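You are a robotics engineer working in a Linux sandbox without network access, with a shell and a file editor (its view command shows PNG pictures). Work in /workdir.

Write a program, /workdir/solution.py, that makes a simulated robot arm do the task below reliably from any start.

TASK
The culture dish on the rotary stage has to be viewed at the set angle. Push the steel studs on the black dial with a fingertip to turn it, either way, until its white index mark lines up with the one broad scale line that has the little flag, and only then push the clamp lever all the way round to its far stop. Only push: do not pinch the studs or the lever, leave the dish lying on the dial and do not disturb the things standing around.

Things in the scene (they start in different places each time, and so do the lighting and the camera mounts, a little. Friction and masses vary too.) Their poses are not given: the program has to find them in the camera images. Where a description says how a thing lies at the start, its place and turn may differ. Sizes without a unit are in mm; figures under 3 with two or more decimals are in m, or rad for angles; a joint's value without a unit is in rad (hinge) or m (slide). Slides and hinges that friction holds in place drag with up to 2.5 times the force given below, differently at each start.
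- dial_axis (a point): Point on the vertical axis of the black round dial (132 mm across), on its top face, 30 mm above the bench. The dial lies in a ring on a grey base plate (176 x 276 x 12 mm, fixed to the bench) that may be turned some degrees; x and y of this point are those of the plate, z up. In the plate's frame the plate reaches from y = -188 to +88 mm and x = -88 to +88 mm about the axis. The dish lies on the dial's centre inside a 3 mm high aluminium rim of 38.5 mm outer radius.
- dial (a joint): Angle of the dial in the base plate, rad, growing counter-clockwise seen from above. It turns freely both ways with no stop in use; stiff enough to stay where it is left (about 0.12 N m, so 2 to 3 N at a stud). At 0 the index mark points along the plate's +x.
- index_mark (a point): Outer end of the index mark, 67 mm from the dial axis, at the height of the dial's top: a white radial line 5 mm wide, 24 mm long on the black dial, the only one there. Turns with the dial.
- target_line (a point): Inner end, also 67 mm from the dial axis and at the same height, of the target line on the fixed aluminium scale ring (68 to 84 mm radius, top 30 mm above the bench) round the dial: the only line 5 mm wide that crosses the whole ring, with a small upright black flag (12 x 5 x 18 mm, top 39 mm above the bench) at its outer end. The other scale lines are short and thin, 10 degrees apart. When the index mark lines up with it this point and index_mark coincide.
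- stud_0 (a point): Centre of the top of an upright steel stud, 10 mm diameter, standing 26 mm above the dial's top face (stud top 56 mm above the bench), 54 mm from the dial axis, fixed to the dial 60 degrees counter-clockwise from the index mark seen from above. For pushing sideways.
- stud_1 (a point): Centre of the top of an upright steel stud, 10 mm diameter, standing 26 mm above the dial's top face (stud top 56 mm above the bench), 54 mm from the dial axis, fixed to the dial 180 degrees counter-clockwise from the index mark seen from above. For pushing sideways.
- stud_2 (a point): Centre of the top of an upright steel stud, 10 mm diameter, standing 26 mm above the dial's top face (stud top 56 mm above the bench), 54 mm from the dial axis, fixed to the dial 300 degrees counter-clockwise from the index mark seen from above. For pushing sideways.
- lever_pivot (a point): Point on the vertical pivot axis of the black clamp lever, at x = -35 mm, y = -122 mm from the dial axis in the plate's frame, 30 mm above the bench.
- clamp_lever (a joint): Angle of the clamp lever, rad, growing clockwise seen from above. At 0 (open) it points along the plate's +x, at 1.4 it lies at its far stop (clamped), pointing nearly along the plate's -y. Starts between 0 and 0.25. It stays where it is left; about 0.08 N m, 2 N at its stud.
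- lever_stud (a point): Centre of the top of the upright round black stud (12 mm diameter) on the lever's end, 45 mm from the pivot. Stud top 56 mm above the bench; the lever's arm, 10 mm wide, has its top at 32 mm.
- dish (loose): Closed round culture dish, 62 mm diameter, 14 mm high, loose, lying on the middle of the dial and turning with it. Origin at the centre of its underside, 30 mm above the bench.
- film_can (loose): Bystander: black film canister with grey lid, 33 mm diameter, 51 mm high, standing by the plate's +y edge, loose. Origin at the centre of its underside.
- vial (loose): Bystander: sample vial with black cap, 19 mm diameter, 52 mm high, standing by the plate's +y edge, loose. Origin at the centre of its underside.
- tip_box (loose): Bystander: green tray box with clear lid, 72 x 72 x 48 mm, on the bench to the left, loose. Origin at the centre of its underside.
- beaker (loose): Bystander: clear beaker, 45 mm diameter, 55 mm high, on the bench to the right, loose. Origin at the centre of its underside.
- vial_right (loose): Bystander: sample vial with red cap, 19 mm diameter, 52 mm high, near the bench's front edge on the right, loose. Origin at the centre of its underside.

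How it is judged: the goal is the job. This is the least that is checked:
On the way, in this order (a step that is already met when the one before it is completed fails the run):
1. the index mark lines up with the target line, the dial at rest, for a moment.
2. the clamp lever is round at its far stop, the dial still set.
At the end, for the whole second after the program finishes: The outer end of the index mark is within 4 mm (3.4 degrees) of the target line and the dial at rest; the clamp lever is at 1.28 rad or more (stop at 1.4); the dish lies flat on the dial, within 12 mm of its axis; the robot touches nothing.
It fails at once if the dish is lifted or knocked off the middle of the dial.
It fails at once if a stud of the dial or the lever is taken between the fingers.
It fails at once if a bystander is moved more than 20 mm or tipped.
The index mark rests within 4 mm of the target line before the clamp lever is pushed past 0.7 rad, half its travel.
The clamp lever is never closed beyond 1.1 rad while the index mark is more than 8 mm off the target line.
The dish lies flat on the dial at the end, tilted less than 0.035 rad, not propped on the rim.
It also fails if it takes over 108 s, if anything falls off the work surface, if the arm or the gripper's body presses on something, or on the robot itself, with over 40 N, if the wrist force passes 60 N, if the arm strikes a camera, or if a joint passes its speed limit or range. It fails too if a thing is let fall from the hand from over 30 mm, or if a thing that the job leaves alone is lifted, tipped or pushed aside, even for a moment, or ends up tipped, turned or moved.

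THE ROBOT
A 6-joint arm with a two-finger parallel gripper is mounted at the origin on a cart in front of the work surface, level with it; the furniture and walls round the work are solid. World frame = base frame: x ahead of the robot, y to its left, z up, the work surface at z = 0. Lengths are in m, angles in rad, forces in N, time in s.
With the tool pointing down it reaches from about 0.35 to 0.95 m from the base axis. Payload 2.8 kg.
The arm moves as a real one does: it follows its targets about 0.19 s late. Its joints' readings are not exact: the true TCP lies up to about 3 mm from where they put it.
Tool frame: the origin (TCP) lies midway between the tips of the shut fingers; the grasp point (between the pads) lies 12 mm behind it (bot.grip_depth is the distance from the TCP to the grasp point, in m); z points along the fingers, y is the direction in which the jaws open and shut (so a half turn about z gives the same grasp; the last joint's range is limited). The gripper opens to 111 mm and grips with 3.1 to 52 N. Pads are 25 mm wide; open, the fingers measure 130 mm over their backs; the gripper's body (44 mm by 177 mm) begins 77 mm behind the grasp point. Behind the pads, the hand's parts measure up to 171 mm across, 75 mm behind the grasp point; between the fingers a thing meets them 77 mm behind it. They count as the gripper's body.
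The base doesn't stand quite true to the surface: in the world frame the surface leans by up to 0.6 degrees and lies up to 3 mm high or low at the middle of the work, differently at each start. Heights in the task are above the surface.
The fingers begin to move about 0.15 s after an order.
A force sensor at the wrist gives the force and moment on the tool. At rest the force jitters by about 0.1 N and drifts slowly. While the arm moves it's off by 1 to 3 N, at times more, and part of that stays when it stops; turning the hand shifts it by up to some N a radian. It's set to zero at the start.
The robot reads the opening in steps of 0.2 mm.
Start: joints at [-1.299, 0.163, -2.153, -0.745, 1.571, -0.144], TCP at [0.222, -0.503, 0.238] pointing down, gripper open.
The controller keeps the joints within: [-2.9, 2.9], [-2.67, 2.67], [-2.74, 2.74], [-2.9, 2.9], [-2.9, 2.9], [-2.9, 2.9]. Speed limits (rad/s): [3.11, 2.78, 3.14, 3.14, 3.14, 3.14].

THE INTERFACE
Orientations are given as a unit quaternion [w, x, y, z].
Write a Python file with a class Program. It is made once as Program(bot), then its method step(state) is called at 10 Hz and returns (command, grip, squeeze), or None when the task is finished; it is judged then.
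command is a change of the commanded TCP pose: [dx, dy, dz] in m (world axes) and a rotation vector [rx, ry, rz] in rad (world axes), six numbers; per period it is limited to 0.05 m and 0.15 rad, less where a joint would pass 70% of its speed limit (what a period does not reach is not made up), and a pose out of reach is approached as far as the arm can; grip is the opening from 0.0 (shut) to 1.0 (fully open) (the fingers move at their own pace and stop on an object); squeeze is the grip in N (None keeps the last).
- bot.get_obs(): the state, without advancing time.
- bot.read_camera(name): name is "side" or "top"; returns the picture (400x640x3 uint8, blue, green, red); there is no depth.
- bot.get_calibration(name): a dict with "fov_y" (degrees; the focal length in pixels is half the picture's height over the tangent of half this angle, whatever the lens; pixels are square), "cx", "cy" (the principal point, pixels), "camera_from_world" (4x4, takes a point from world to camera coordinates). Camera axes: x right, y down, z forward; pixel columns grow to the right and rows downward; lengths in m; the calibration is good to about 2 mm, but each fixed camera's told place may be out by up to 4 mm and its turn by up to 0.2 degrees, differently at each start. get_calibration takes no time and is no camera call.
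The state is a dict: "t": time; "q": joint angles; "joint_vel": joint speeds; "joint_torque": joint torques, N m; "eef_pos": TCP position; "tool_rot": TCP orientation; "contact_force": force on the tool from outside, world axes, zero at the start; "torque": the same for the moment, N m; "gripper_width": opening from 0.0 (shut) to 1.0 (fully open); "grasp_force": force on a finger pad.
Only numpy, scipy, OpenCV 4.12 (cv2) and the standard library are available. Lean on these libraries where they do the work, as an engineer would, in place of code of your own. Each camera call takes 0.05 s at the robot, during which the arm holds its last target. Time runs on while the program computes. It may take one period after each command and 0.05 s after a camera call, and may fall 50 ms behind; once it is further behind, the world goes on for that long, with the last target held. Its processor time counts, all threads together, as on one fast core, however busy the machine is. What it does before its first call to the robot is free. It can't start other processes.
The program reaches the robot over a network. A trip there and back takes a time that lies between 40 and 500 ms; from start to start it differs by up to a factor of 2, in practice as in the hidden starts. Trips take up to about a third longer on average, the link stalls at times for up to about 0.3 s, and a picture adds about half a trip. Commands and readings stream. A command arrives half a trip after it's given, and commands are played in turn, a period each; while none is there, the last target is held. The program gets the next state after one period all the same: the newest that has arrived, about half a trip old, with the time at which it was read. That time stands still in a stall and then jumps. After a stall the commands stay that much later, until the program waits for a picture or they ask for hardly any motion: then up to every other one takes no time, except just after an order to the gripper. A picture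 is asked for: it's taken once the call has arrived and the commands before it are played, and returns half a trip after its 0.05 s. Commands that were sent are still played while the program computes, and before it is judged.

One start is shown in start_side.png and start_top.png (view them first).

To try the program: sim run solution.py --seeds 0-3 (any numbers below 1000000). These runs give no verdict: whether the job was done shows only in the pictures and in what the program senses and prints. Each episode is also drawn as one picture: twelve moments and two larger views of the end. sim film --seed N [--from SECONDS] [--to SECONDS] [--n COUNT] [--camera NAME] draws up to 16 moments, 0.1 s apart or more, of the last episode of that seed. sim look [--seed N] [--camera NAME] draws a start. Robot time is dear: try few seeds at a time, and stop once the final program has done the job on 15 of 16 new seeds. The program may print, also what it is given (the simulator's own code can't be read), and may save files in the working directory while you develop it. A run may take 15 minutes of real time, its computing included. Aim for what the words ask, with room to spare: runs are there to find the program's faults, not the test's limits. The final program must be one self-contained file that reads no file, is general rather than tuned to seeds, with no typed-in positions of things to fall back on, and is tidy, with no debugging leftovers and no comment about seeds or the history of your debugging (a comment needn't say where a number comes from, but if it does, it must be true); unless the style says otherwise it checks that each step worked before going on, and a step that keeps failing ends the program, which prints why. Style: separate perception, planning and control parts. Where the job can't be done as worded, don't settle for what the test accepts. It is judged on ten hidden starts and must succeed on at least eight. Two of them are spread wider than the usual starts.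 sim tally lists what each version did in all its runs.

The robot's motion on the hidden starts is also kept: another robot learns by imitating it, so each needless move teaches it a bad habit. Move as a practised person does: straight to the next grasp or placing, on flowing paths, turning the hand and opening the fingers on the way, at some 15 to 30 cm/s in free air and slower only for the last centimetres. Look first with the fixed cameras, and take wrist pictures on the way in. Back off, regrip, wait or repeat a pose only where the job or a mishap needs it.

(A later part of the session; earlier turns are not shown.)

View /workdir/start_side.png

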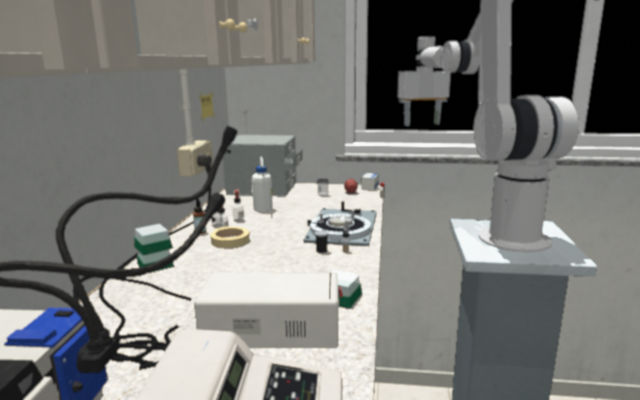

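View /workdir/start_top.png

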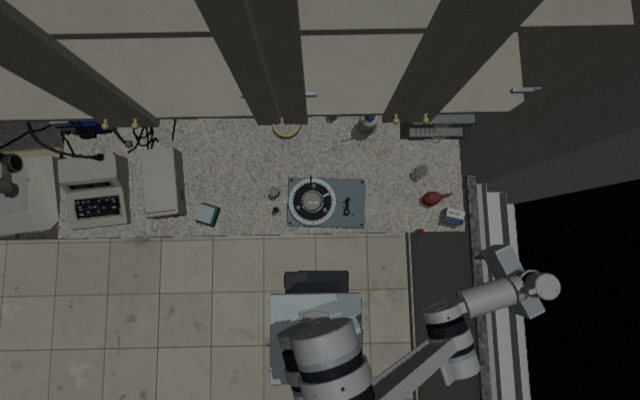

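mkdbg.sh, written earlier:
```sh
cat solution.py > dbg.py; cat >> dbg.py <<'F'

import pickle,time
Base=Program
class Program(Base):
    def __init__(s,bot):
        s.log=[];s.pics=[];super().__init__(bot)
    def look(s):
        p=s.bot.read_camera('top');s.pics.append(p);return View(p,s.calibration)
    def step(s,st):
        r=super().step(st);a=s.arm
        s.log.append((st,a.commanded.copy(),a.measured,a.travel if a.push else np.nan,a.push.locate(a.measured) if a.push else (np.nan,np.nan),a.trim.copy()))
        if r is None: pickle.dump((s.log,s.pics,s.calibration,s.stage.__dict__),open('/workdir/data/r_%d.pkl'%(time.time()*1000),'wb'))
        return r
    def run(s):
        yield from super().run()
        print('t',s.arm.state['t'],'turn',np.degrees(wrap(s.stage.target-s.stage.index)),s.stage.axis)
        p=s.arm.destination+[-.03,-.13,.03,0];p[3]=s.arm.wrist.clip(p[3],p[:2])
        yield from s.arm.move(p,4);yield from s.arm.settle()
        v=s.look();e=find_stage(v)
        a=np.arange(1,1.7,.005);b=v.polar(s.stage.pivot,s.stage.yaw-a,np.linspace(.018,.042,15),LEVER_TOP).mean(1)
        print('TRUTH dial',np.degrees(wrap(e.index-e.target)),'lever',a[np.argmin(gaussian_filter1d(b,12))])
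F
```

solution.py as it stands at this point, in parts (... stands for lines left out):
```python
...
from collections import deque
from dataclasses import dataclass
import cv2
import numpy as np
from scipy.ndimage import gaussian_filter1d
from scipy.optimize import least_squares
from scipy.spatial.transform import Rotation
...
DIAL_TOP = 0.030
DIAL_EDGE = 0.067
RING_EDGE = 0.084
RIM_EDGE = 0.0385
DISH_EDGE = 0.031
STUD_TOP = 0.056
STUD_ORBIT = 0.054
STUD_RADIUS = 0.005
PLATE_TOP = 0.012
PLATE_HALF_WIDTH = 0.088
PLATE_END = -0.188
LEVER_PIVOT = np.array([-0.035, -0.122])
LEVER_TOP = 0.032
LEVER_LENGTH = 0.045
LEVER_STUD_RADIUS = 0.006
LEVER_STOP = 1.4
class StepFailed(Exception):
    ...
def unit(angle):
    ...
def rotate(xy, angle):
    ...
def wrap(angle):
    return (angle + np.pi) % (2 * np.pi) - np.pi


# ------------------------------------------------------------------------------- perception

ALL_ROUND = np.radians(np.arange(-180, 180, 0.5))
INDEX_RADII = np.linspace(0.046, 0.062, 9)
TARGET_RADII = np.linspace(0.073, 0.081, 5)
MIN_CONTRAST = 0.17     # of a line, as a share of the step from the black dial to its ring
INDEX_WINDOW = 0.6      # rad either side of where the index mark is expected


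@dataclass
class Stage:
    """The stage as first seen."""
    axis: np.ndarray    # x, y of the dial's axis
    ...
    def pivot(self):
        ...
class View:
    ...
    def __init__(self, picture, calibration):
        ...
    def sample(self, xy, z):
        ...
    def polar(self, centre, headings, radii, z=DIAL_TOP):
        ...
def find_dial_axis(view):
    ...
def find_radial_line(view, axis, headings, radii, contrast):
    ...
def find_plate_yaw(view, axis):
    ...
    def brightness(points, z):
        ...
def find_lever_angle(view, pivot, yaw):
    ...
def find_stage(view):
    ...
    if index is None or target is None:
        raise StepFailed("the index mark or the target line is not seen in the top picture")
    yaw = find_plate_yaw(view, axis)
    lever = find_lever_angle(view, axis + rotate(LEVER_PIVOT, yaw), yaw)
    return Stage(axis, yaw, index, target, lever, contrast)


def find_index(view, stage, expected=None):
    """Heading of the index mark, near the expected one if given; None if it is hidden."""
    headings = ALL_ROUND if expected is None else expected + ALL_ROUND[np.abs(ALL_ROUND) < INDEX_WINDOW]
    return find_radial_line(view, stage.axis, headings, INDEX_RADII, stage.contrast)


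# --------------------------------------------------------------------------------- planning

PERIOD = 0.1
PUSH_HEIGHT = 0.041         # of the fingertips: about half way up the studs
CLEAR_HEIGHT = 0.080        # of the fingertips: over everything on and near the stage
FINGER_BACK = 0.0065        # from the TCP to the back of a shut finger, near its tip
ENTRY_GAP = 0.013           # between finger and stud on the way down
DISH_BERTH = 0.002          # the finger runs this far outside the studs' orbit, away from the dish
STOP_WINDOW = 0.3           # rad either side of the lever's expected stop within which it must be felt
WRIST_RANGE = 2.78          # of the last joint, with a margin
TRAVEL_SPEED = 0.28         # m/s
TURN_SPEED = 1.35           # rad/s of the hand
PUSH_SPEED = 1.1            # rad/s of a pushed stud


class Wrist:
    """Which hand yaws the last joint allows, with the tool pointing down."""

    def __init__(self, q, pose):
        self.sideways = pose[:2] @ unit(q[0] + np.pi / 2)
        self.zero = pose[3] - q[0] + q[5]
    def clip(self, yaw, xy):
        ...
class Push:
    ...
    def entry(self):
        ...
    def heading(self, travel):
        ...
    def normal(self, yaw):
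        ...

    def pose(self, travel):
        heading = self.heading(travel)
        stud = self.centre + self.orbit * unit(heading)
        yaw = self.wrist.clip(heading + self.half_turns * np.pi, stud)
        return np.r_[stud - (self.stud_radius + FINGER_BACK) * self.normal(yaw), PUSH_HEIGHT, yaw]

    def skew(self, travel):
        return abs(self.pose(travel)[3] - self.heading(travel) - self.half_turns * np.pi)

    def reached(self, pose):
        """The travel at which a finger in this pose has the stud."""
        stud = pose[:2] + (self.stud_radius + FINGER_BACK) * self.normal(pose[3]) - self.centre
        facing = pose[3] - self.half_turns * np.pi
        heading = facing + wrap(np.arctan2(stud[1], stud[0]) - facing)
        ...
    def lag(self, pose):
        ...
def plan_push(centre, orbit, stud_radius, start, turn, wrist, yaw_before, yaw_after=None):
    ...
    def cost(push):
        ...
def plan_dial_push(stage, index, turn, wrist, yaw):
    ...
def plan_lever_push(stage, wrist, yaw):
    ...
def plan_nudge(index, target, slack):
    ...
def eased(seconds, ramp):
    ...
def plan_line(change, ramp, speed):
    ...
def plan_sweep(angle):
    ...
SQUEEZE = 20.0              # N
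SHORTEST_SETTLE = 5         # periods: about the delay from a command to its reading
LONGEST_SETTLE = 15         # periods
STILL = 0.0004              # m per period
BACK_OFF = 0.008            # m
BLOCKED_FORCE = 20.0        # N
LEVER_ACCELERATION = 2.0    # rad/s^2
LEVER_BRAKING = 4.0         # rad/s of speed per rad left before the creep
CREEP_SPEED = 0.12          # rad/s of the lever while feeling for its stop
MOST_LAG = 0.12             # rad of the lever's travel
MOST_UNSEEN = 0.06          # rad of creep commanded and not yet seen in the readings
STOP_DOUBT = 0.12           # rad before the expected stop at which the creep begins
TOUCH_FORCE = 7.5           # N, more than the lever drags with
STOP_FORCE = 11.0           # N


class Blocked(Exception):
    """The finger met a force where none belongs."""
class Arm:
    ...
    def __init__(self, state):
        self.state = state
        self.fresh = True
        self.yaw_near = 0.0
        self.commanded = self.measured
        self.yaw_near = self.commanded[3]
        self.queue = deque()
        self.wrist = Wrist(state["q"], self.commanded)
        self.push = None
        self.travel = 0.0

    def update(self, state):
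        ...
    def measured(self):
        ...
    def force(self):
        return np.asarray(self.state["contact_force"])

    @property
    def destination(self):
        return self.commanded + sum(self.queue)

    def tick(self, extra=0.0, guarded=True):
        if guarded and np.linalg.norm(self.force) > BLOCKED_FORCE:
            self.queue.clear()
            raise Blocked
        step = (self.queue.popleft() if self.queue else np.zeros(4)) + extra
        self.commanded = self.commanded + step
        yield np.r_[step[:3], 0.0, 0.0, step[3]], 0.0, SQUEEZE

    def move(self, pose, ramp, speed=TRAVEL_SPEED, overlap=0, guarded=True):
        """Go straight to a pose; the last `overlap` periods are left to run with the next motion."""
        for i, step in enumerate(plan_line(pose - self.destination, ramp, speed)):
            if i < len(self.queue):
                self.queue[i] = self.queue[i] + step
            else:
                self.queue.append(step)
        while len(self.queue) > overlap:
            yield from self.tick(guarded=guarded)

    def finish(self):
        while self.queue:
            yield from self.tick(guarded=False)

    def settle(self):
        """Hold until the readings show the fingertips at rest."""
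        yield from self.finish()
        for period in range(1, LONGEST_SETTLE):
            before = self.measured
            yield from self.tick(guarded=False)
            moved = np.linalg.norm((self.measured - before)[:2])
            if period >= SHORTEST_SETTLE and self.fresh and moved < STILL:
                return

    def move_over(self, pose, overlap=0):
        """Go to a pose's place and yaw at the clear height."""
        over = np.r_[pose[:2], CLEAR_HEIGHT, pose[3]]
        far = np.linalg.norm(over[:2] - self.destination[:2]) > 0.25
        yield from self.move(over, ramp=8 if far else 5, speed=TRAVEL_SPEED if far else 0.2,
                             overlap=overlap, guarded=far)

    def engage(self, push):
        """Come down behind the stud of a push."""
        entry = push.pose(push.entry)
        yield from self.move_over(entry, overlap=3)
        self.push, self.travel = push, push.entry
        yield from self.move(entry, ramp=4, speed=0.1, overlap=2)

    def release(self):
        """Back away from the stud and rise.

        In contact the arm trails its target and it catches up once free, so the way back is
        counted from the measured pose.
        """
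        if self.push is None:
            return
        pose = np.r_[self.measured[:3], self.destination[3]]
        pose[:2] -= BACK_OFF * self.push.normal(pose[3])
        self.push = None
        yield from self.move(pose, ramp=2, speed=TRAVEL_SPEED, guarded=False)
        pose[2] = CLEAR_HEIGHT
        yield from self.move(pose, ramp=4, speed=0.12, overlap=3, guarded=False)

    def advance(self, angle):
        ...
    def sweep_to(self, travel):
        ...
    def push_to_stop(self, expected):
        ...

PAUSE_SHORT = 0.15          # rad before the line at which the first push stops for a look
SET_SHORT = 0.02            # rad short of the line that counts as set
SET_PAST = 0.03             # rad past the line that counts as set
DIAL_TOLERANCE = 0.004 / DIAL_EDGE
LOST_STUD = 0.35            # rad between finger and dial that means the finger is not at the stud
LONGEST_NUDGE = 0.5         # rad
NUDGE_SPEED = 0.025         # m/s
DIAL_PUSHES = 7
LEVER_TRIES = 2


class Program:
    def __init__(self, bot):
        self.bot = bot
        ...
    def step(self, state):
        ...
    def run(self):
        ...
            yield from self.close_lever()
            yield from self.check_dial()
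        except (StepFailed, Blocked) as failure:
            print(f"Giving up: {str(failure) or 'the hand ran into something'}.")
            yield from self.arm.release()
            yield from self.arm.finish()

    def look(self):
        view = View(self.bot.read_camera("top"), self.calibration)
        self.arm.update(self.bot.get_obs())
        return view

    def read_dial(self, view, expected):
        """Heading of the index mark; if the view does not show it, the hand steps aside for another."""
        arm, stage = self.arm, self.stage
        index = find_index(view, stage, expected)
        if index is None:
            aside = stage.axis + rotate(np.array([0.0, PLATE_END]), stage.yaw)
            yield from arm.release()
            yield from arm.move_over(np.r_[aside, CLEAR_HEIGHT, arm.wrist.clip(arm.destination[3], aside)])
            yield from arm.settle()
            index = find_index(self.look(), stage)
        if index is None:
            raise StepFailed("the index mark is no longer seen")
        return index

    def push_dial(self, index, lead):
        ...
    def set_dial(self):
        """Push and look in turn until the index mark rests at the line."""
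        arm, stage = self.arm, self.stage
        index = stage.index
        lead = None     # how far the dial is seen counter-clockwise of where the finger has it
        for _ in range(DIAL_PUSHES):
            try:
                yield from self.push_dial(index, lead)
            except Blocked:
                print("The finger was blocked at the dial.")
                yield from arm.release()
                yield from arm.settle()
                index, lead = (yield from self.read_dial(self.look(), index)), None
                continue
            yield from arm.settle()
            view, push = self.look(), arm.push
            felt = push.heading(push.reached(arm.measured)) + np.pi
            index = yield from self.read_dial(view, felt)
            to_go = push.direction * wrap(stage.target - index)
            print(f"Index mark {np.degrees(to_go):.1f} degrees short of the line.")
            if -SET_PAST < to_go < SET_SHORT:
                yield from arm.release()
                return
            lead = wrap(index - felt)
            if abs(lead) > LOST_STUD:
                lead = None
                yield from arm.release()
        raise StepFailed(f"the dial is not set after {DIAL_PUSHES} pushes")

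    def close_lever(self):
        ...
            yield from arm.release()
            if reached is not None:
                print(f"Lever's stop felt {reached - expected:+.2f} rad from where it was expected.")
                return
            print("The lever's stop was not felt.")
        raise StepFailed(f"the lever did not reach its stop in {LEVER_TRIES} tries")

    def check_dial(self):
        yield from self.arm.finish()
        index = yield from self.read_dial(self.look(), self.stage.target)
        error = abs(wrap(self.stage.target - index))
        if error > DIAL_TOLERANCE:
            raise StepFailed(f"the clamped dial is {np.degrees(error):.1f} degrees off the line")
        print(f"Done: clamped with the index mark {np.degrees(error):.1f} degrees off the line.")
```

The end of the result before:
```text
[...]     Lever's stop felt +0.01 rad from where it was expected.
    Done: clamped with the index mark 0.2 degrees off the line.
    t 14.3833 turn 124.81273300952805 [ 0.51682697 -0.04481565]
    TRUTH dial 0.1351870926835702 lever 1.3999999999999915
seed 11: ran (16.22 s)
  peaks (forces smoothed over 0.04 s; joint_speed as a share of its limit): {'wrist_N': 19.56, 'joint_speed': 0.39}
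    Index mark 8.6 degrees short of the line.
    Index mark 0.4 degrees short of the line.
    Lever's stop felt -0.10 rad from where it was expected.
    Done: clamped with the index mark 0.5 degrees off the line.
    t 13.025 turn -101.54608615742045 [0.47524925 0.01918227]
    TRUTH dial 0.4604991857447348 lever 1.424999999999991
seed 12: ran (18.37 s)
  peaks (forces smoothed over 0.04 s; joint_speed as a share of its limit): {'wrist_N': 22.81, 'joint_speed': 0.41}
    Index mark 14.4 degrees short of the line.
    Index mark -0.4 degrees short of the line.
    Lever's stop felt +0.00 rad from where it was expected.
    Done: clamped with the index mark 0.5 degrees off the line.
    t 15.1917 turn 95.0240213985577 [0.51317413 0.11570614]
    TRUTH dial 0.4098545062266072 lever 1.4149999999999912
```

```bash
cd /workdir; cat > marg.py <<'E'
import pickle,glob,numpy as np,cv2
from solution import *
np.set_printoptions(precision=2,suppress=True,linewidth=200)
R=[]
for fn in sorted(glob.glob('data/r_*')):
    log,pics,cal,st=pickle.load(open(fn,'rb'))
    q=np.array([l[0]['q'] for l in log]);p=np.array([l[0]['eef_pos'] for l in log]);F=np.array([l[0]['contact_force'] for l in log])
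    re=np.array([l[4][0] for l in log]);r=np.hypot(*p[:,:2].T)
    R.append(np.c_[r,p[:,2],q[:,2]])
    down=(re<-.15)&(p[:,2]<.06)
    v=np.linalg.norm(np.diff(p,axis=0),axis=1)/np.maximum(np.diff([l[0]['t'] for l in log]),.05)
    print('qmax',np.abs(q).max(0),'rmin %.3f zmin %.4f Fdown %.1f vmax %.2f'%(r.min(),p[:,2].min(),np.linalg.norm(F[down],axis=1).max(),v.max()))
R=np.vstack(R)
for lo,hi in((.035,.05),(.07,.09)):
    m=(R[:,1]>lo)&(R[:,1]<hi);c=np.polyfit(R[m,0],R[m,2],2);print([(x,round(np.polyval(c,x),2)) for x in(.36,.38,.39,.4,.42,.45)],R[m,0].min())
def strengths(view,axis,radii,contrast):
    flank=.008/radii.mean()
    line,left,right=(view.polar(axis,ALL_ROUND+a,radii)/contrast for a in(0,flank,-flank))
    s=gaussian_filter1d(line-np.maximum(left,right),2,axis=0).min(axis=1);i=s.argmax()
    return np.array([s[i],s[np.abs(wrap(ALL_ROUND-ALL_ROUND[i]))>.15].max()])
for fn in sorted(glob.glob('data/p_*')):
    d=pickle.load(open(fn,'rb'));v=View(d['top'][0],d['top_cal']);s=find_stage(v)
    print(strengths(v,s.axis,INDEX_RADII,s.contrast),strengths(v,s.axis,np.linspace(.045,.064,11),s.contrast),strengths(v,s.axis,TARGET_RADII,-s.contrast))
ims=[]
for fn in sorted(glob.glob('data/r_*'))[-12:]:
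    log,pics,cal,st=pickle.load(open(fn,'rb'));v=View(np.zeros((400,640,3)),cal);o=[]
    for g in(pics[1],pics[-2]):
        v.grey=g;o.append(strengths(v,st['axis'],INDEX_RADII,st['contrast']))
        ims.append(v.sample(np.stack(np.mgrid[.14:-.14:-.001,.14:-.14:-.001],-1)[:280,:280]+st['axis'],.03))
    print(o)
cv2.imwrite('v.png',np.vstack([np.hstack(ims[i:i+6]) for i in range(0,24,6)])*1.3)
E
python marg.py
```

View /workdir/v.png

```text
qmax [1.3  0.7  2.65 1.79 1.58 2.65] rmin 0.420 zmin 0.0399 Fdown 2.7 vmax 0.28
qmax [1.3  0.7  2.66 1.79 1.57 2.65] rmin 0.421 zmin 0.0418 Fdown 2.7 vmax 0.28
qmax [1.3  0.68 2.57 1.68 1.57 2.36] rmin 0.437 zmin 0.0393 Fdown 1.7 vmax 0.28
qmax [1.3  0.69 2.54 1.64 1.58 2.09] rmin 0.460 zmin 0.0379 Fdown 1.7 vmax 0.28
qmax [1.3  0.69 2.53 1.63 1.57 2.1 ] rmin 0.464 zmin 0.0401 Fdown 2.1 vmax 0.28
qmax [1.3  0.68 2.57 1.67 1.57 1.88] rmin 0.448 zmin 0.0397 Fdown 2.2 vmax 0.28
qmax [1.3  0.67 2.59 1.62 1.57 1.49] rmin 0.432 zmin 0.0409 Fdown 2.8 vmax 0.28
qmax [1.3  0.68 2.57 1.67 1.57 1.8 ] rmin 0.450 zmin 0.0397 Fdown 1.8 vmax 0.29
qmax [1.3  0.68 2.56 1.66 1.57 1.8 ] rmin 0.455 zmin 0.0399 Fdown 1.9 vmax 0.29
qmax [1.3  0.67 2.59 1.62 1.57 1.46] rmin 0.432 zmin 0.0401 Fdown 2.8 vmax 0.28
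qmax [1.3  0.69 2.53 1.64 1.57 2.73] rmin 0.459 zmin 0.0397 Fdown 1.3 vmax 0.28
qmax [1.3  0.7  2.52 1.62 1.58 2.47] rmin 0.469 zmin 0.0397 Fdown 2.7 vmax 0.28
qmax [1.3  0.7  2.65 1.79 1.57 1.68] rmin 0.423 zmin 0.0410 Fdown 2.0 vmax 0.29
qmax [1.3  0.71 2.57 1.62 1.57 2.5 ] rmin 0.434 zmin 0.0401 Fdown 1.9 vmax 0.28
[(0.36, np.float64(-2.83)), (0.38, np.float64(-2.77)), (0.39, np.float64(-2.75)), (0.4, np.float64(-2.72)), (0.42, np.float64(-2.66)), (0.45, np.float64(-2.57))] 0.4203959180473884
[(0.36, np.float64(-2.83)), (0.38, np.float64(-2.77)), (0.39, np.float64(-2.74)), (0.4, np.float64(-2.72)), (0.42, np.float64(-2.66)), (0.45, np.float64(-2.57))] 0.42347023409137446
[0.58 0.17] [0.54 0.07] [0.6  0.06]
[0.85 0.23] [0.69 0.14] [0.64 0.04]
[0.89 0.15] [0.69 0.04] [0.54 0.06]
[0.82 0.22] [0.59 0.12] [0.64 0.1 ]
[0.71 0.27] [0.57 0.14] [0.61 0.08]
[0.7  0.18] [0.52 0.16] [0.7  0.05]
[0.65 0.17] [0.46 0.11] [0.7  0.04]
[0.68 0.18] [0.63 0.12] [0.7  0.08]
[0.48 0.13] [0.48 0.11] [0.62 0.05]
[0.66 0.25] [0.52 0.03] [0.62 0.04]
[0.69 0.18] [0.53 0.12] [0.56 0.04]
[0.76 0.25] [0.51 0.17] [0.43 0.04]
[0.63 0.17] [0.44 0.02] [0.6  0.06]
[0.77 0.14] [0.46 0.13] [0.68 0.1 ]
[array([0.72, 0.17], dtype=float32), array([0.7 , 0.18], dtype=float32)]
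[array([0.73, 0.27], dtype=float32), array([0.76, 0.28], dtype=float32)]
[array([0.7 , 0.26], dtype=float32), array([0.78, 0.29], dtype=float32)]
[array([0.73, 0.09], dtype=float32), array([0.62, 0.19], dtype=float32)]
[array([0.79, 0.18], dtype=float32), array([0.79, 0.18], dtype=float32)]
[array([0.84, 0.14], dtype=float32), array([0.86, 0.2 ], dtype=float32)]
[array([0.83, 0.15], dtype=float32), array([0.68, 0.18], dtype=float32)]
[array([0.59, 0.16], dtype=float32), array([0.8 , 0.12], dtype=float32)]
[array([0.87, 0.26], dtype=float32), array([0.76, 0.23], dtype=float32)]
[array([0.8 , 0.13], dtype=float32), array([0.76, 0.22], dtype=float32)]
[array([0.91, 0.2 ], dtype=float32), array([0.8 , 0.26], dtype=float32)]
[array([0.63, 0.19], dtype=float32), array([0.7 , 0.31], dtype=float32)]
[ WARN:0@1.561] global loadsave.cpp:1063 imwrite_ Unsupported depth image for selected encoder is fallbacked to CV_8U.
```

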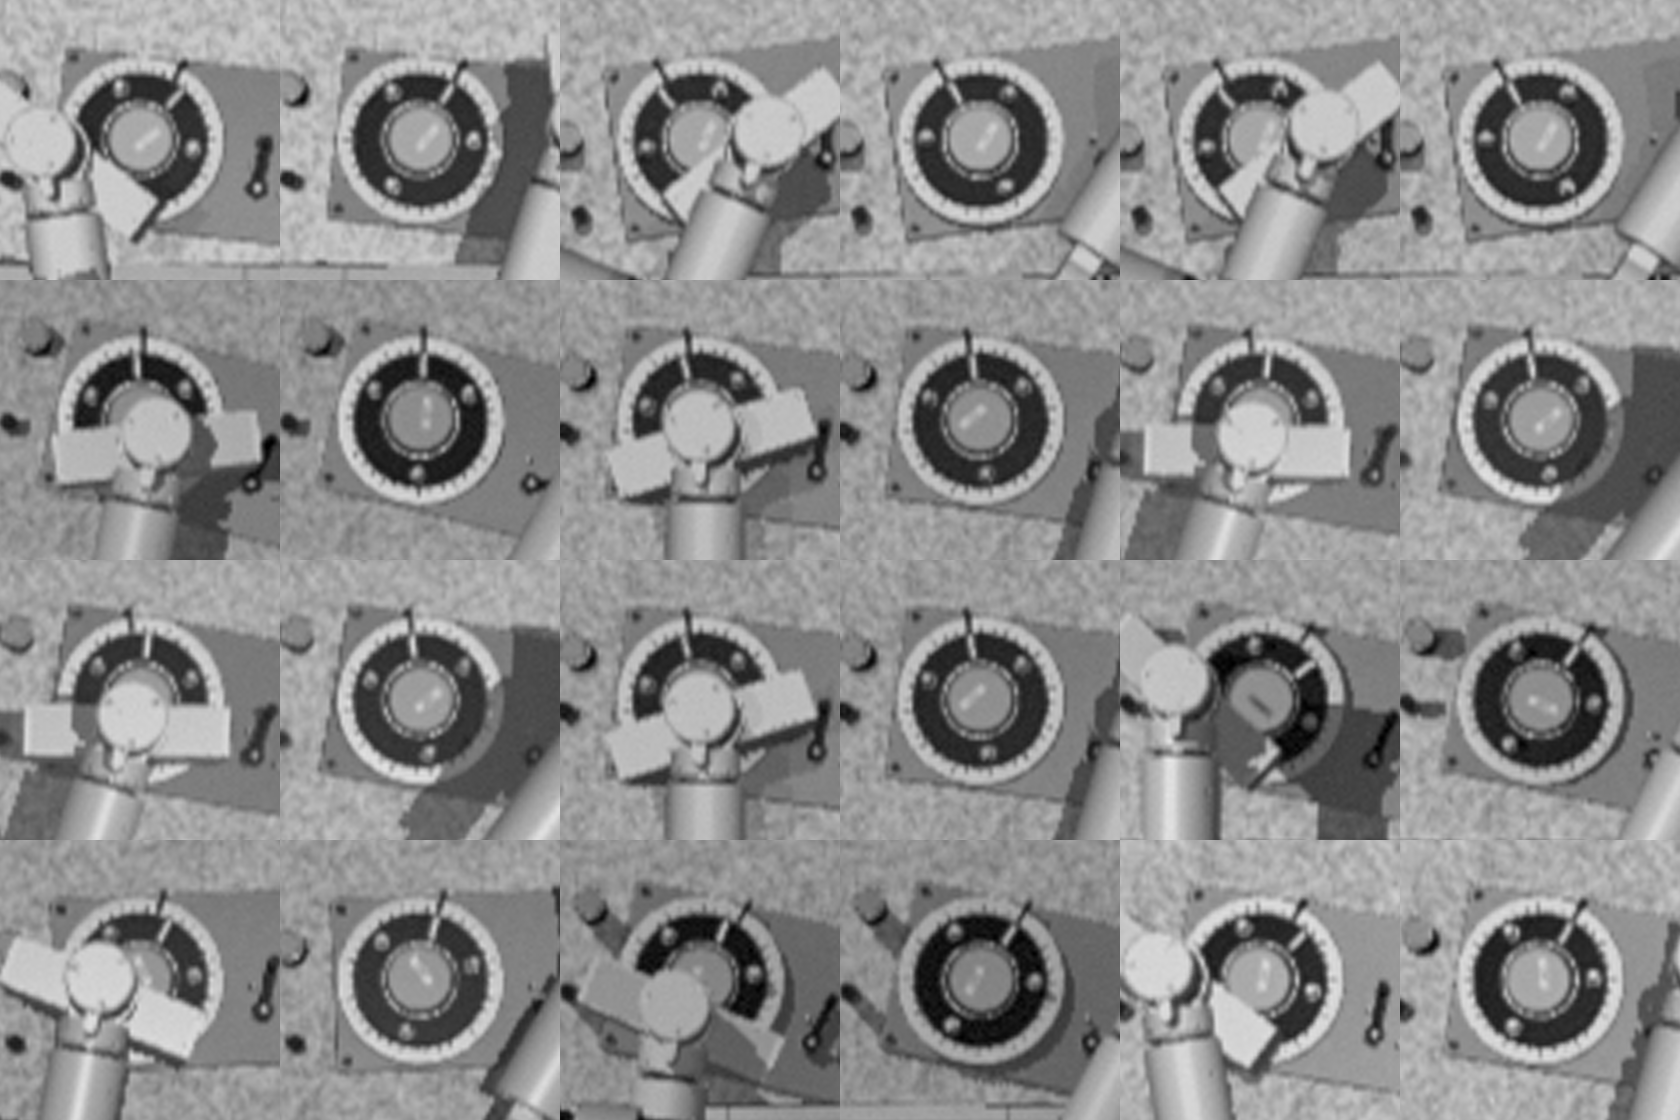

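```bash
cd /workdir; python - <<'E'
s=open('solution.py').read()
def rep(a,b):
    global s
    assert s.count(a)==1,a
    s=s.replace(a,b)
def between(a,b,new):
    global s
    i=s.index(a);j=s.index(b,i);s=s[:i]+new+s[j:]
rep("INDEX_RADII = np.linspace(0.046, 0.062, 9)\n","INDEX_RADII = np.linspace(0.045, 0.063, 10)\nINDEX_TIP_RADII = np.linspace(0.052, 0.062, 6)\n")
between('def find_index','# ------','''def find_index(view, stage, expected=None):
    """Heading of the index mark, or None if it is hidden.

    Near an expected heading no stud can be taken for it, so there its outer part is enough.
    """
    if expected is None:
        return find_radial_line(view, stage.axis, ALL_ROUND, INDEX_RADII, stage.contrast)
    headings = expected + ALL_ROUND[np.abs(ALL_ROUND) < INDEX_WINDOW]
    return find_radial_line(view, stage.axis, headings, INDEX_TIP_RADII, stage.contrast)


''')
rep("INDEX_WINDOW = 0.6 ","INDEX_WINDOW = 0.5 ")
rep("STOP_DOUBT = 0.12 ","STOP_DOUBT = 0.14 ")
rep('''    def tick(self, extra=0.0, guarded=True):
        if guarded and np''','''    def tick(self, extra=0.0):
        """Give one period's command; down among the studs, too much force ends the motion."""
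        if self.push is not None and np''')
rep("def move(self, pose, ramp, speed=TRAVEL_SPEED, overlap=0, guarded=True)","def move(self, pose, ramp, speed=TRAVEL_SPEED, overlap=0)")
s=s.replace("self.tick(guarded=guarded)","self.tick()").replace("self.tick(guarded=False)","self.tick()")
rep('''        yield from self.move(over, ramp=8 if far else 5, speed=TRAVEL_SPEED if far else 0.2,
                             overlap=overlap, guarded=far)''','''        ramp, speed = (8, TRAVEL_SPEED) if far else (5, HOP_SPEED)
        yield from self.move(over, ramp, speed, overlap)''')
rep("ramp=2, speed=TRAVEL_SPEED, guarded=False)","ramp=2)")
rep("ramp=4, speed=0.12, overlap=3, guarded=False)","ramp=4, speed=VERTICAL_SPEED, overlap=3)")
rep("ramp=4, speed=0.1, overlap=2)","ramp=4, speed=VERTICAL_SPEED, overlap=2)")
rep("NUDGE_SPEED = 0.025         # m/s\n","")
rep("TRAVEL_SPEED = 0.28         # m/s\n","TRAVEL_SPEED = 0.28         # m/s\nHOP_SPEED = 0.20            # m/s over short ways\nVERTICAL_SPEED = 0.11       # m/s down to a stud and up again\nNUDGE_SPEED = 0.025         # m/s\n")
rep('''                yield from self.push_dial(index, lead)
''','''                yield from self.push_dial(index, lead)
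                yield from arm.settle()
''')
rep('''                continue
            yield from arm.settle()
''','''                continue
''')
rep('''        self.fresh = True
        self.yaw_near = 0.0
''','''        self.fresh = True       # False while the link stalls
        self.yaw_near = 0.0     # keeps the measured yaw from jumping by a full turn
''')
rep('''        self.push = None
        self.travel = 0.0
''','''        self.push = None        # the push the finger is down for
        self.travel = 0.0       # commanded along it
''')
rep("    def finish(self):\n","    def finish(self):\n        \"\"\"Play out the queue.\"\"\"\n")
rep("    def skew(self, travel):\n","    def skew(self, travel):\n        \"\"\"How far the wrist's range keeps the finger from facing along the path.\"\"\"\n")
rep("    def check_dial(self):\n","    def check_dial(self):\n        \"\"\"See that the clamped dial is still set.\"\"\"\n")
rep("    def look(self):\n","    def look(self):\n        \"\"\"Take a picture, and with it a new reading of the arm.\"\"\"\n")
open('solution.py','w').write(s)
E
sh mkdbg.sh
cat dbg.py > inj.py; cat >> inj.py <<'E'
_u=Arm.update;_i=Arm.__init__
OFF=np.array([-.005,.004,0.])
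def sh(s): return dict(s,eef_pos=s['eef_pos']+OFF)
Arm.update=lambda a,s:_u(a,sh(s))
Arm.__init__=lambda a,s:_i(a,sh(s))
E
cat dbg.py > inj2.py; cat >> inj2.py <<'E'
_f=find_index
find_index=lambda v,s,e=None: None if e is not None else _f(v,s)
E
sim run inj.py --seeds 2; sim run inj2.py --seeds 6; sed -n '/^# -* planning/,$p' solution.py
```

```text
seed 2: ran (21.16 s)
  peaks (forces smoothed over 0.04 s; joint_speed as a share of its limit): {'wrist_N': 22.04, 'joint_speed': 0.4}
  printed:
    Index mark 19.9 degrees short of the line.
    Index mark 6.3 degrees short of the line.
    Index mark -0.1 degrees short of the line.
    Lever's stop felt +0.23 rad from where it was expected.
    Done: clamped with the index mark 0.1 degrees off the line.
    t 18.2083 turn 113.55424339067635 [0.50257002 0.02447512]
    TRUTH dial 0.05958747293353696 lever 1.4399999999999906
seed 2 drawn, picture: /workdir/pics/film_30_2.png
1 run
seed 6: ran (50.56 s, 0.07 s of it while the program computed)
  peaks (forces smoothed over 0.04 s; joint_speed as a share of its limit): {'wrist_N': 9.15, 'joint_speed': 0.37}
  printed:
    Index mark 12.5 degrees short of the line.
    Index mark 1.8 degrees short of the line.
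    Index mark 1.8 degrees short of the line.
    Index mark 1.4 degrees short of the line.
    Index mark 1.3 degrees short of the line.
    Index mark 1.4 degrees short of the line.
    Index mark 1.4 degrees short of the line.
    Giving up: the dial is not set after 7 pushes.
    t 47.4 turn -170.3615246926204 [ 0.49772356 -0.02248126]
    TRUTH dial 1.3089967009514232 lever 1.6949999999999852
seed 6 drawn, picture: /workdir/pics/film_31_6.png
1 run
# --------------------------------------------------------------------------------- planning

PERIOD = 0.1
PUSH_HEIGHT = 0.041         # of the fingertips: about half way up the studs
CLEAR_HEIGHT = 0.080        # of the fingertips: over everything on and near the stage
FINGER_BACK = 0.0065        # from the TCP to the back of a shut finger, near its tip
ENTRY_GAP = 0.013           # between finger and stud on the way down
DISH_BERTH = 0.002          # the finger runs this far outside the studs' orbit, away from the dish
STOP_WINDOW = 0.3           # rad either side of the lever's expected stop within which it must be felt
WRIST_RANGE = 2.78          # of the last joint, with a margin
TRAVEL_SPEED = 0.28         # m/s
HOP_SPEED = 0.20            # m/s over short ways
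VERTICAL_SPEED = 0.11       # m/s down to a stud and up again
NUDGE_SPEED = 0.025         # m/s
TURN_SPEED = 1.35           # rad/s of the hand
PUSH_SPEED = 1.1            # rad/s of a pushed stud


class Wrist:
    """Which hand yaws the last joint allows, with the tool pointing down."""

    def __init__(self, q, pose):
        self.sideways = pose[:2] @ unit(q[0] + np.pi / 2)
        self.zero = pose[3] - q[0] + q[5]

    def clip(self, yaw, xy):
        base = np.arctan2(xy[1], xy[0]) - np.arcsin(self.sideways / np.hypot(*xy))
        return np.clip(yaw, base + self.zero - WRIST_RANGE, base + self.zero + WRIST_RANGE)


@dataclass
class Push:
    """The finger's path behind a stud that swings round a centre.

    A place on it is the stud's travel in rad from where it stood. The finger's back faces along
    the stud's path, or as nearly so as the wrist allows.
    """
    centre: np.ndarray
    orbit: float
    stud_radius: float
    start: float            # heading of the stud from the centre
    direction: float        # +1 counter-clockwise, -1 clockwise
    half_turns: int         # picks the finger that pushes and the wrist's winding
    wrist: Wrist

    @property
    def entry(self):
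        return -ENTRY_GAP / self.orbit

    def heading(self, travel):
        return self.start + self.direction * travel

    def normal(self, yaw):
        """The direction in which the finger's back faces."""
        return self.direction * unit(yaw - self.half_turns * np.pi + np.pi / 2)

    def pose(self, travel):
        heading = self.heading(travel)
        stud = self.centre + self.orbit * unit(heading)
        yaw = self.wrist.clip(heading + self.half_turns * np.pi, stud)
        return np.r_[stud - (self.stud_radius + FINGER_BACK) * self.normal(yaw), PUSH_HEIGHT, yaw]

    def skew(self, travel):
        """How far the wrist's range keeps the finger from facing along the path."""
        return abs(self.pose(travel)[3] - self.heading(travel) - self.half_turns * np.pi)

    def reached(self, pose):
        """The travel at which a finger in this pose has the stud."""
        stud = pose[:2] + (self.stud_radius + FINGER_BACK) * self.normal(pose[3]) - self.centre
        facing = pose[3] - self.half_turns * np.pi
        heading = facing + wrap(np.arctan2(stud[1], stud[0]) - facing)
        return self.direction * (heading - self.start)

    def lag(self, pose):
        """How much travel joint friction holds a measured pose behind its command.

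        The hand's yaw hardly gives way, so it tells which command a late reading belongs to.
        """
        return self.direction * (pose[3] - self.half_turns * np.pi - self.start) - self.reached(pose)


def plan_push(centre, orbit, stud_radius, start, turn, wrist, yaw_before, yaw_after=None):
    """The push that stays square to the stud with the least turning of the hand around it."""
    def cost(push):
        turning = abs(push.pose(push.entry)[3] - yaw_before)
        if yaw_after is not None:
            turning += 2 * abs(push.pose(abs(turn))[3] - yaw_after)
        return turning + 20 * (push.skew(0) + push.skew(abs(turn)))

    return min((Push(centre, orbit, stud_radius, start, np.copysign(1, turn), half_turns, wrist)
                for half_turns in range(-3, 4)), key=cost)


def plan_dial_push(stage, index, turn, wrist, yaw):
    """Turn the dial by the stud opposite the index mark."""
    return plan_push(stage.axis, STUD_ORBIT + DISH_BERTH, STUD_RADIUS, wrap(index + np.pi),
                     turn, wrist, yaw, yaw_after=stage.yaw - stage.lever)


def plan_lever_push(stage, wrist, yaw):
    return plan_push(stage.pivot, LEVER_LENGTH, LEVER_STUD_RADIUS, stage.yaw - stage.lever,
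                     -(LEVER_STOP + STOP_WINDOW - stage.lever), wrist, yaw)


def plan_nudge(index, target, slack):
    """The straight move that takes the stud opposite the index mark to its place.

    slack is the x, y distance that the arm may still make up by itself; it is left out.
    """
    chord = STUD_ORBIT * (unit(index) - unit(target))
    share = max(1 - slack @ chord / (chord @ chord), 0.3)
    return np.r_[min(share, 1.0) * chord, 0.0, 0.0]


def eased(seconds, ramp):
    """Per-period shares of a motion that takes `seconds` at full speed, with ramps of `ramp` periods."""
    shares = np.convolve(np.ones(max(1, int(np.ceil(seconds / PERIOD)))), np.hanning(ramp + 2)[1:-1])
    return shares / shares.sum()


def plan_line(change, ramp, speed):
    """Per-period steps of a straight change of pose."""
    seconds = max(np.linalg.norm(change[:3]) / speed, abs(change[3]) / TURN_SPEED)
    return np.outer(eased(seconds, ramp), change)


def plan_sweep(angle):
    """Per-period steps of a stud's travel through an angle."""
    return angle * eased(angle / PUSH_SPEED, ramp=6)


# ---------------------------------------------------------------------------------- control

SQUEEZE = 20.0              # N
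SHORTEST_SETTLE = 5         # periods: about the delay from a command to its reading
LONGEST_SETTLE = 15         # periods
STILL = 0.0004              # m per period
BACK_OFF = 0.008            # m
BLOCKED_FORCE = 20.0        # N
LEVER_ACCELERATION = 2.0    # rad/s^2
LEVER_BRAKING = 4.0         # rad/s of speed per rad left before the creep
CREEP_SPEED = 0.12          # rad/s of the lever while feeling for its stop
MOST_LAG = 0.12             # rad of the lever's travel
MOST_UNSEEN = 0.06          # rad of creep commanded and not yet seen in the readings
STOP_DOUBT = 0.14           # rad before the expected stop at which the creep begins
TOUCH_FORCE = 7.5           # N, more than the lever drags with
STOP_FORCE = 11.0           # N


class Blocked(Exception):
    """The finger met a force where none belongs."""


class Arm:
    """Moves the fingertips. Motions are generators that yield a command per period.

    Steps wait in a queue, where a motion is added onto the tail of the one before it, so that
    the two flow into each other.
    """

    def __init__(self, state):
        self.state = state
        self.fresh = True       # False while the link stalls
        self.yaw_near = 0.0     # keeps the measured yaw from jumping by a full turn
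        self.commanded = self.measured
        self.yaw_near = self.commanded[3]
        self.queue = deque()
        self.wrist = Wrist(state["q"], self.commanded)
        self.push = None        # the push the finger is down for
        self.travel = 0.0       # commanded along it

    def update(self, state):
        self.fresh = state["t"] > self.state["t"]
        self.state = state
        self.yaw_near = self.measured[3]

    @property
    def measured(self):
        x_axis = Rotation.from_quat(np.roll(self.state["tool_rot"], -1)).apply([1, 0, 0])
        yaw = self.yaw_near + wrap(np.arctan2(x_axis[1], x_axis[0]) - self.yaw_near)
        return np.r_[self.state["eef_pos"], yaw]

    @property
    def force(self):
        return np.asarray(self.state["contact_force"])

    @property
    def destination(self):
        return self.commanded + sum(self.queue)

    def tick(self, extra=0.0):
        """Give one period's command; down among the studs, too much force ends the motion."""
        if self.push is not None and np.linalg.norm(self.force) > BLOCKED_FORCE:
            self.queue.clear()
            raise Blocked
        step = (self.queue.popleft() if self.queue else np.zeros(4)) + extra
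        self.commanded = self.commanded + step
        yield np.r_[step[:3], 0.0, 0.0, step[3]], 0.0, SQUEEZE

    def move(self, pose, ramp, speed=TRAVEL_SPEED, overlap=0):
        """Go straight to a pose; the last `overlap` periods are left to run with the next motion."""
        for i, step in enumerate(plan_line(pose - self.destination, ramp, speed)):
            if i < len(self.queue):
                self.queue[i] = self.queue[i] + step
            else:
                self.queue.append(step)
        while len(self.queue) > overlap:
            yield from self.tick()

    def finish(self):
        """Play out the queue."""
        while self.queue:
            yield from self.tick()

    def settle(self):
        """Hold until the readings show the fingertips at rest."""
        yield from self.finish()
        for period in range(1, LONGEST_SETTLE):
            before = self.measured
            yield from self.tick()
            moved = np.linalg.norm((self.measured - before)[:2])
            if period >= SHORTEST_SETTLE and self.fresh and moved < STILL:
                return

    def move_over(self, pose, overlap=0):
        """Go to a pose's place and yaw at the clear height."""
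        over = np.r_[pose[:2], CLEAR_HEIGHT, pose[3]]
        far = np.linalg.norm(over[:2] - self.destination[:2]) > 0.25
        ramp, speed = (8, TRAVEL_SPEED) if far else (5, HOP_SPEED)
        yield from self.move(over, ramp, speed, overlap)

    def engage(self, push):
        """Come down behind the stud of a push."""
        entry = push.pose(push.entry)
        yield from self.move_over(entry, overlap=3)
        self.push, self.travel = push, push.entry
        yield from self.move(entry, ramp=4, speed=VERTICAL_SPEED, overlap=2)

    def release(self):
        """Back away from the stud and rise.

        In contact the arm trails its target and it catches up once free, so the way back is
        counted from the measured pose.
        """
        if self.push is None:
            return
        pose = np.r_[self.measured[:3], self.destination[3]]
        pose[:2] -= BACK_OFF * self.push.normal(pose[3])
        self.push = None
        yield from self.move(pose, ramp=2)
        pose[2] = CLEAR_HEIGHT
        yield from self.move(pose, ramp=4, speed=VERTICAL_SPEED, overlap=3)

    def advance(self, angle):
        """One period along the push."""
        step = self.push.pose(self.travel + angle) - self.push.pose(self.travel)
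        self.travel += angle
        yield from self.tick(step)

    def sweep_to(self, travel):
        for angle in plan_sweep(travel - self.travel):
            yield from self.advance(angle)

    def push_to_stop(self, expected):
        """Sweep to just short of the expected travel, then creep until the stop pushes back.

        Returns the travel at which it did, or None if no stop is where one should be.
        """
        push, speed = self.push, 0.0
        creep_start = expected - STOP_DOUBT
        unloaded = self.force
        while self.travel < expected + 2 * STOP_WINDOW:
            pose = self.measured
            reached = push.reached(pose)
            if reached > expected + STOP_WINDOW:
                break
            if reached < push.entry / 2:
                unloaded = (unloaded + self.force) / 2
            resistance = -(self.force - unloaded)[:2] @ push.normal(pose[3])
            near = reached > expected - STOP_WINDOW
            if near and resistance > STOP_FORCE:
                return reached
            lag = np.clip(push.lag(pose), 0, MOST_LAG)
            to_go = creep_start + lag - self.travel
            speed = min(speed + LEVER_ACCELERATION * PERIOD, PUSH_SPEED, CREEP_SPEED + LEVER_BRAKING * max(to_go, 0))
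            unseen = self.travel - lag - max(reached, creep_start)
            if unseen > MOST_UNSEEN or (near and resistance > TOUCH_FORCE):
                speed = CREEP_SPEED / 4
            yield from self.advance(speed * PERIOD)
        return None


# ---------------------------------------------------------------------------------- the job

PAUSE_SHORT = 0.15          # rad before the line at which the first push stops for a look
SET_SHORT = 0.02            # rad short of the line that counts as set
SET_PAST = 0.03             # rad past the line that counts as set
DIAL_TOLERANCE = 0.004 / DIAL_EDGE
LOST_STUD = 0.35            # rad between finger and dial that means the finger is not at the stud
LONGEST_NUDGE = 0.5         # rad
DIAL_PUSHES = 7
LEVER_TRIES = 2


class Program:
    def __init__(self, bot):
        self.bot = bot
        self.calibration = bot.get_calibration("top")
        self.arm = Arm(bot.get_obs())
        self.stage = None
        self.nudged = False
        self.job = self.run()

    def step(self, state):
        self.arm.update(state)
        return next(self.job, None)

    def run(self):
        try:
            self.stage = find_stage(self.look())
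            yield from self.set_dial()
            yield from self.close_lever()
            yield from self.check_dial()
        except (StepFailed, Blocked) as failure:
            print(f"Giving up: {str(failure) or 'the hand ran into something'}.")
            yield from self.arm.release()
            yield from self.arm.finish()

    def look(self):
        """Take a picture, and with it a new reading of the arm."""
        view = View(self.bot.read_camera("top"), self.calibration)
        self.arm.update(self.bot.get_obs())
        return view

    def read_dial(self, view, expected):
        """Heading of the index mark; if the view does not show it, the hand steps aside for another."""
        arm, stage = self.arm, self.stage
        index = find_index(view, stage, expected)
        if index is None:
            aside = stage.axis + rotate(np.array([0.0, PLATE_END]), stage.yaw)
            yield from arm.release()
            yield from arm.move_over(np.r_[aside, CLEAR_HEIGHT, arm.wrist.clip(arm.destination[3], aside)])
            yield from arm.settle()
            index = find_index(self.look(), stage)
        if index is None:
            raise StepFailed("the index mark is no longer seen")
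        return index

    def push_dial(self, index, lead):
        """One push towards the line: a nudge if the finger is behind the stud, else a whole sweep."""
        arm, stage = self.arm, self.stage
        turn = wrap(stage.target - index)
        if arm.push is not None and 0 < turn * arm.push.direction < LONGEST_NUDGE:
            # Slack that has outlasted one nudge is taken to stay.
            slack = np.zeros(2) if self.nudged else (arm.destination - arm.measured)[:2]
            self.nudged = True
            yield from arm.move(arm.destination + plan_nudge(index, stage.target, slack), ramp=3, speed=NUDGE_SPEED)
            return
        self.nudged = False
        yield from arm.release()
        yield from arm.engage(plan_dial_push(stage, index - (lead or 0.0), turn, arm.wrist, arm.destination[3]))
        yield from arm.sweep_to(abs(turn) - (PAUSE_SHORT if lead is None else SET_SHORT / 2))

    def set_dial(self):
        """Push and look in turn until the index mark rests at the line."""
        arm, stage = self.arm, self.stage
        index = stage.index
        lead = None     # how far the dial is seen counter-clockwise of where the finger has it
        for _ in range(DIAL_PUSHES):
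            try:
                yield from self.push_dial(index, lead)
                yield from arm.settle()
            except Blocked:
                print("The finger was blocked at the dial.")
                yield from arm.release()
                yield from arm.settle()
                index, lead = (yield from self.read_dial(self.look(), index)), None
                continue
            view, push = self.look(), arm.push
            felt = push.heading(push.reached(arm.measured)) + np.pi
            index = yield from self.read_dial(view, felt)
            to_go = push.direction * wrap(stage.target - index)
            print(f"Index mark {np.degrees(to_go):.1f} degrees short of the line.")
            if -SET_PAST < to_go < SET_SHORT:
                yield from arm.release()
                return
            lead = wrap(index - felt)
            if abs(lead) > LOST_STUD:
                lead = None
                yield from arm.release()
        raise StepFailed(f"the dial is not set after {DIAL_PUSHES} pushes")

    def close_lever(self):
        """Push the lever round until its stop is felt where it should be."""
        arm, stage = self.arm, self.stage
        expected = LEVER_STOP - stage.lever
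        for _ in range(LEVER_TRIES):
            try:
                yield from arm.engage(plan_lever_push(stage, arm.wrist, arm.destination[3]))
                reached = yield from arm.push_to_stop(expected)
            except Blocked:
                reached = None
            yield from arm.release()
            if reached is not None:
                print(f"Lever's stop felt {reached - expected:+.2f} rad from where it was expected.")
                return
            print("The lever's stop was not felt.")
        raise StepFailed(f"the lever did not reach its stop in {LEVER_TRIES} tries")

    def check_dial(self):
        """See that the clamped dial is still set."""
        yield from self.arm.finish()
        index = yield from self.read_dial(self.look(), self.stage.target)
        error = abs(wrap(self.stage.target - index))
        if error > DIAL_TOLERANCE:
            raise StepFailed(f"the clamped dial is {np.degrees(error):.1f} degrees off the line")
        print(f"Done: clamped with the index mark {np.degrees(error):.1f} degrees off the line.")
```

```bash
cd /workdir; python - <<'E'
s=open('solution.py').read()
def rep(a,b):
    global s
    assert s.count(a)==1,a
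    s=s.replace(a,b)
rep('''            lead = wrap(index - felt)
''','''            if arm.push is None and lead is not None:
                lead -= push.direction * to_go      # the hand stepped aside: the next sweep allows for this miss
            else:
                lead = wrap(index - felt)
''')
rep("(PAUSE_SHORT if lead is None else SET_SHORT / 2)","(PAUSE_SHORT if lead is None else 0.0)")
rep('''        except (StepFailed, Blocked) as failure:
            print(f"Giving up: {str(failure) or 'the hand ran into something'}.")''','''        except StepFailed as failure:
            print(f"Giving up: {failure}.")''')
rep('''            speed = min(speed + LEVER_ACCELERATION * PERIOD, PUSH_SPEED, CREEP_SPEED + LEVER_BRAKING * max(to_go, 0))
''','''            speed = min(speed + LEVER_ACCELERATION * PERIOD, PUSH_SPEED,
                        CREEP_SPEED + LEVER_BRAKING * max(to_go, 0))
''')
open('solution.py','w').write(s)
E
sh mkdbg.sh; cat dbg.py > inj2.py; cat >> inj2.py <<'E'
_f=find_index
find_index=lambda v,s,e=None: None if e is not None else _f(v,s)
E
sim run inj2.py --seeds 6; sim run solution.py --seeds 100-107
```

```text
seed 6: ran (33.85 s)
  peaks (forces smoothed over 0.04 s; joint_speed as a share of its limit): {'wrist_N': 19.01, 'joint_speed': 0.37}
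  printed:
    Index mark 12.5 degrees short of the line.
    Index mark 1.2 degrees short of the line.
    Index mark -0.3 degrees short of the line.
    Lever's stop felt +0.02 rad from where it was expected.
    Done: clamped with the index mark 0.3 degrees off the line.
    t 30.5833 turn -170.3615246926204 [ 0.49772356 -0.02248126]
    TRUTH dial -0.33659828178603846 lever 1.3949999999999916
seed 6 drawn, picture: /workdir/pics/film_32_6.png
1 run
seed 100: ran (14.79 s)
  peaks (forces smoothed over 0.04 s; joint_speed as a share of its limit): {'wrist_N': 22.12, 'joint_speed': 0.36}
  printed:
    Index mark 11.5 degrees short of the line.
    Index mark 0.4 degrees short of the line.
    Lever's stop felt -0.05 rad from where it was expected.
    Done: clamped with the index mark 0.5 degrees off the line.
seed 101: ran (16.73 s)
  peaks (forces smoothed over 0.04 s; joint_speed as a share of its limit): {'wrist_N': 17.05, 'joint_speed': 0.35}
  printed:
    Index mark 14.8 degrees short of the line.
    Index mark 5.4 degrees short of the line.
    Index mark -0.1 degrees short of the line.
    Lever's stop felt +0.05 rad from where it was expected.
    Done: clamped with the index mark 0.0 degrees off the line.
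seed 102: ran (18.57 s)
  peaks (forces smoothed over 0.04 s; joint_speed as a share of its limit): {'wrist_N': 26.46, 'joint_speed': 0.37}
  printed:
    Index mark 20.6 degrees short of the line.
    Index mark 6.1 degrees short of the line.
    Index mark -0.4 degrees short of the line.
    Lever's stop felt +0.09 rad from where it was expected.
    Done: clamped with the index mark 0.4 degrees off the line.
seed 103: ran (17.8 s)
  peaks (forces smoothed over 0.04 s; joint_speed as a share of its limit): {'wrist_N': 22.03, 'joint_speed': 0.36}
  printed:
    Index mark 3.8 degrees short of the line.
    Index mark 2.9 degrees short of the line.
    Index mark -0.2 degrees short of the line.
    Lever's stop felt +0.07 rad from where it was expected.
    Done: clamped with the index mark 0.4 degrees off the line.
seed 104: ran (16.45 s)
  peaks (forces smoothed over 0.04 s; joint_speed as a share of its limit): {'wrist_N': 21.53, 'joint_speed': 0.37}
  printed:
    Index mark 7.0 degrees short of the line.
    Index mark 0.5 degrees short of the line.
    Lever's stop felt -0.10 rad from where it was expected.
    Done: clamped with the index mark 0.4 degrees off the line.
seed 105: ran (20.36 s)
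  peaks (forces smoothed over 0.04 s; joint_speed as a share of its limit): {'wrist_N': 22.21, 'joint_speed': 0.38}
  printed:
    Index mark 23.7 degrees short of the line.
    Index mark -0.1 degrees short of the line.
    Lever's stop felt +0.09 rad from where it was expected.
    Done: clamped with the index mark 0.1 degrees off the line.
seed 106: ran (16.59 s)
  peaks (forces smoothed over 0.04 s; joint_speed as a share of its limit): {'wrist_N': 25.72, 'joint_speed': 0.37}
  printed:
    Index mark 10.7 degrees short of the line.
    Index mark 2.1 degrees short of the line.
    Index mark 0.1 degrees short of the line.
    Lever's stop felt -0.02 rad from where it was expected.
    Done: clamped with the index mark 0.1 degrees off the line.
seed 107: ran (15.42 s)
  peaks (forces smoothed over 0.04 s; joint_speed as a share of its limit): {'wrist_N': 16.42, 'joint_speed': 0.33}
  printed:
    Index mark 10.9 degrees short of the line.
    Index mark 0.4 degrees short of the line.
    Lever's stop felt -0.00 rad from where it was expected.
    Done: clamped with the index mark 0.2 degrees off the line.
seed 100 drawn, picture: /workdir/pics/film_40_100.png
seed 101 drawn, picture: /workdir/pics/film_40_101.png
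seed 102 drawn, picture: /workdir/pics/film_40_102.png
seed 103 drawn, picture: /workdir/pics/film_40_103.png
seed 104 drawn, picture: /workdir/pics/film_40_104.png
seed 105 drawn, picture: /workdir/pics/film_40_105.png
seed 106 drawn, picture: /workdir/pics/film_40_106.png
seed 107 drawn, picture: /workdir/pics/film_40_107.png
8 run
```

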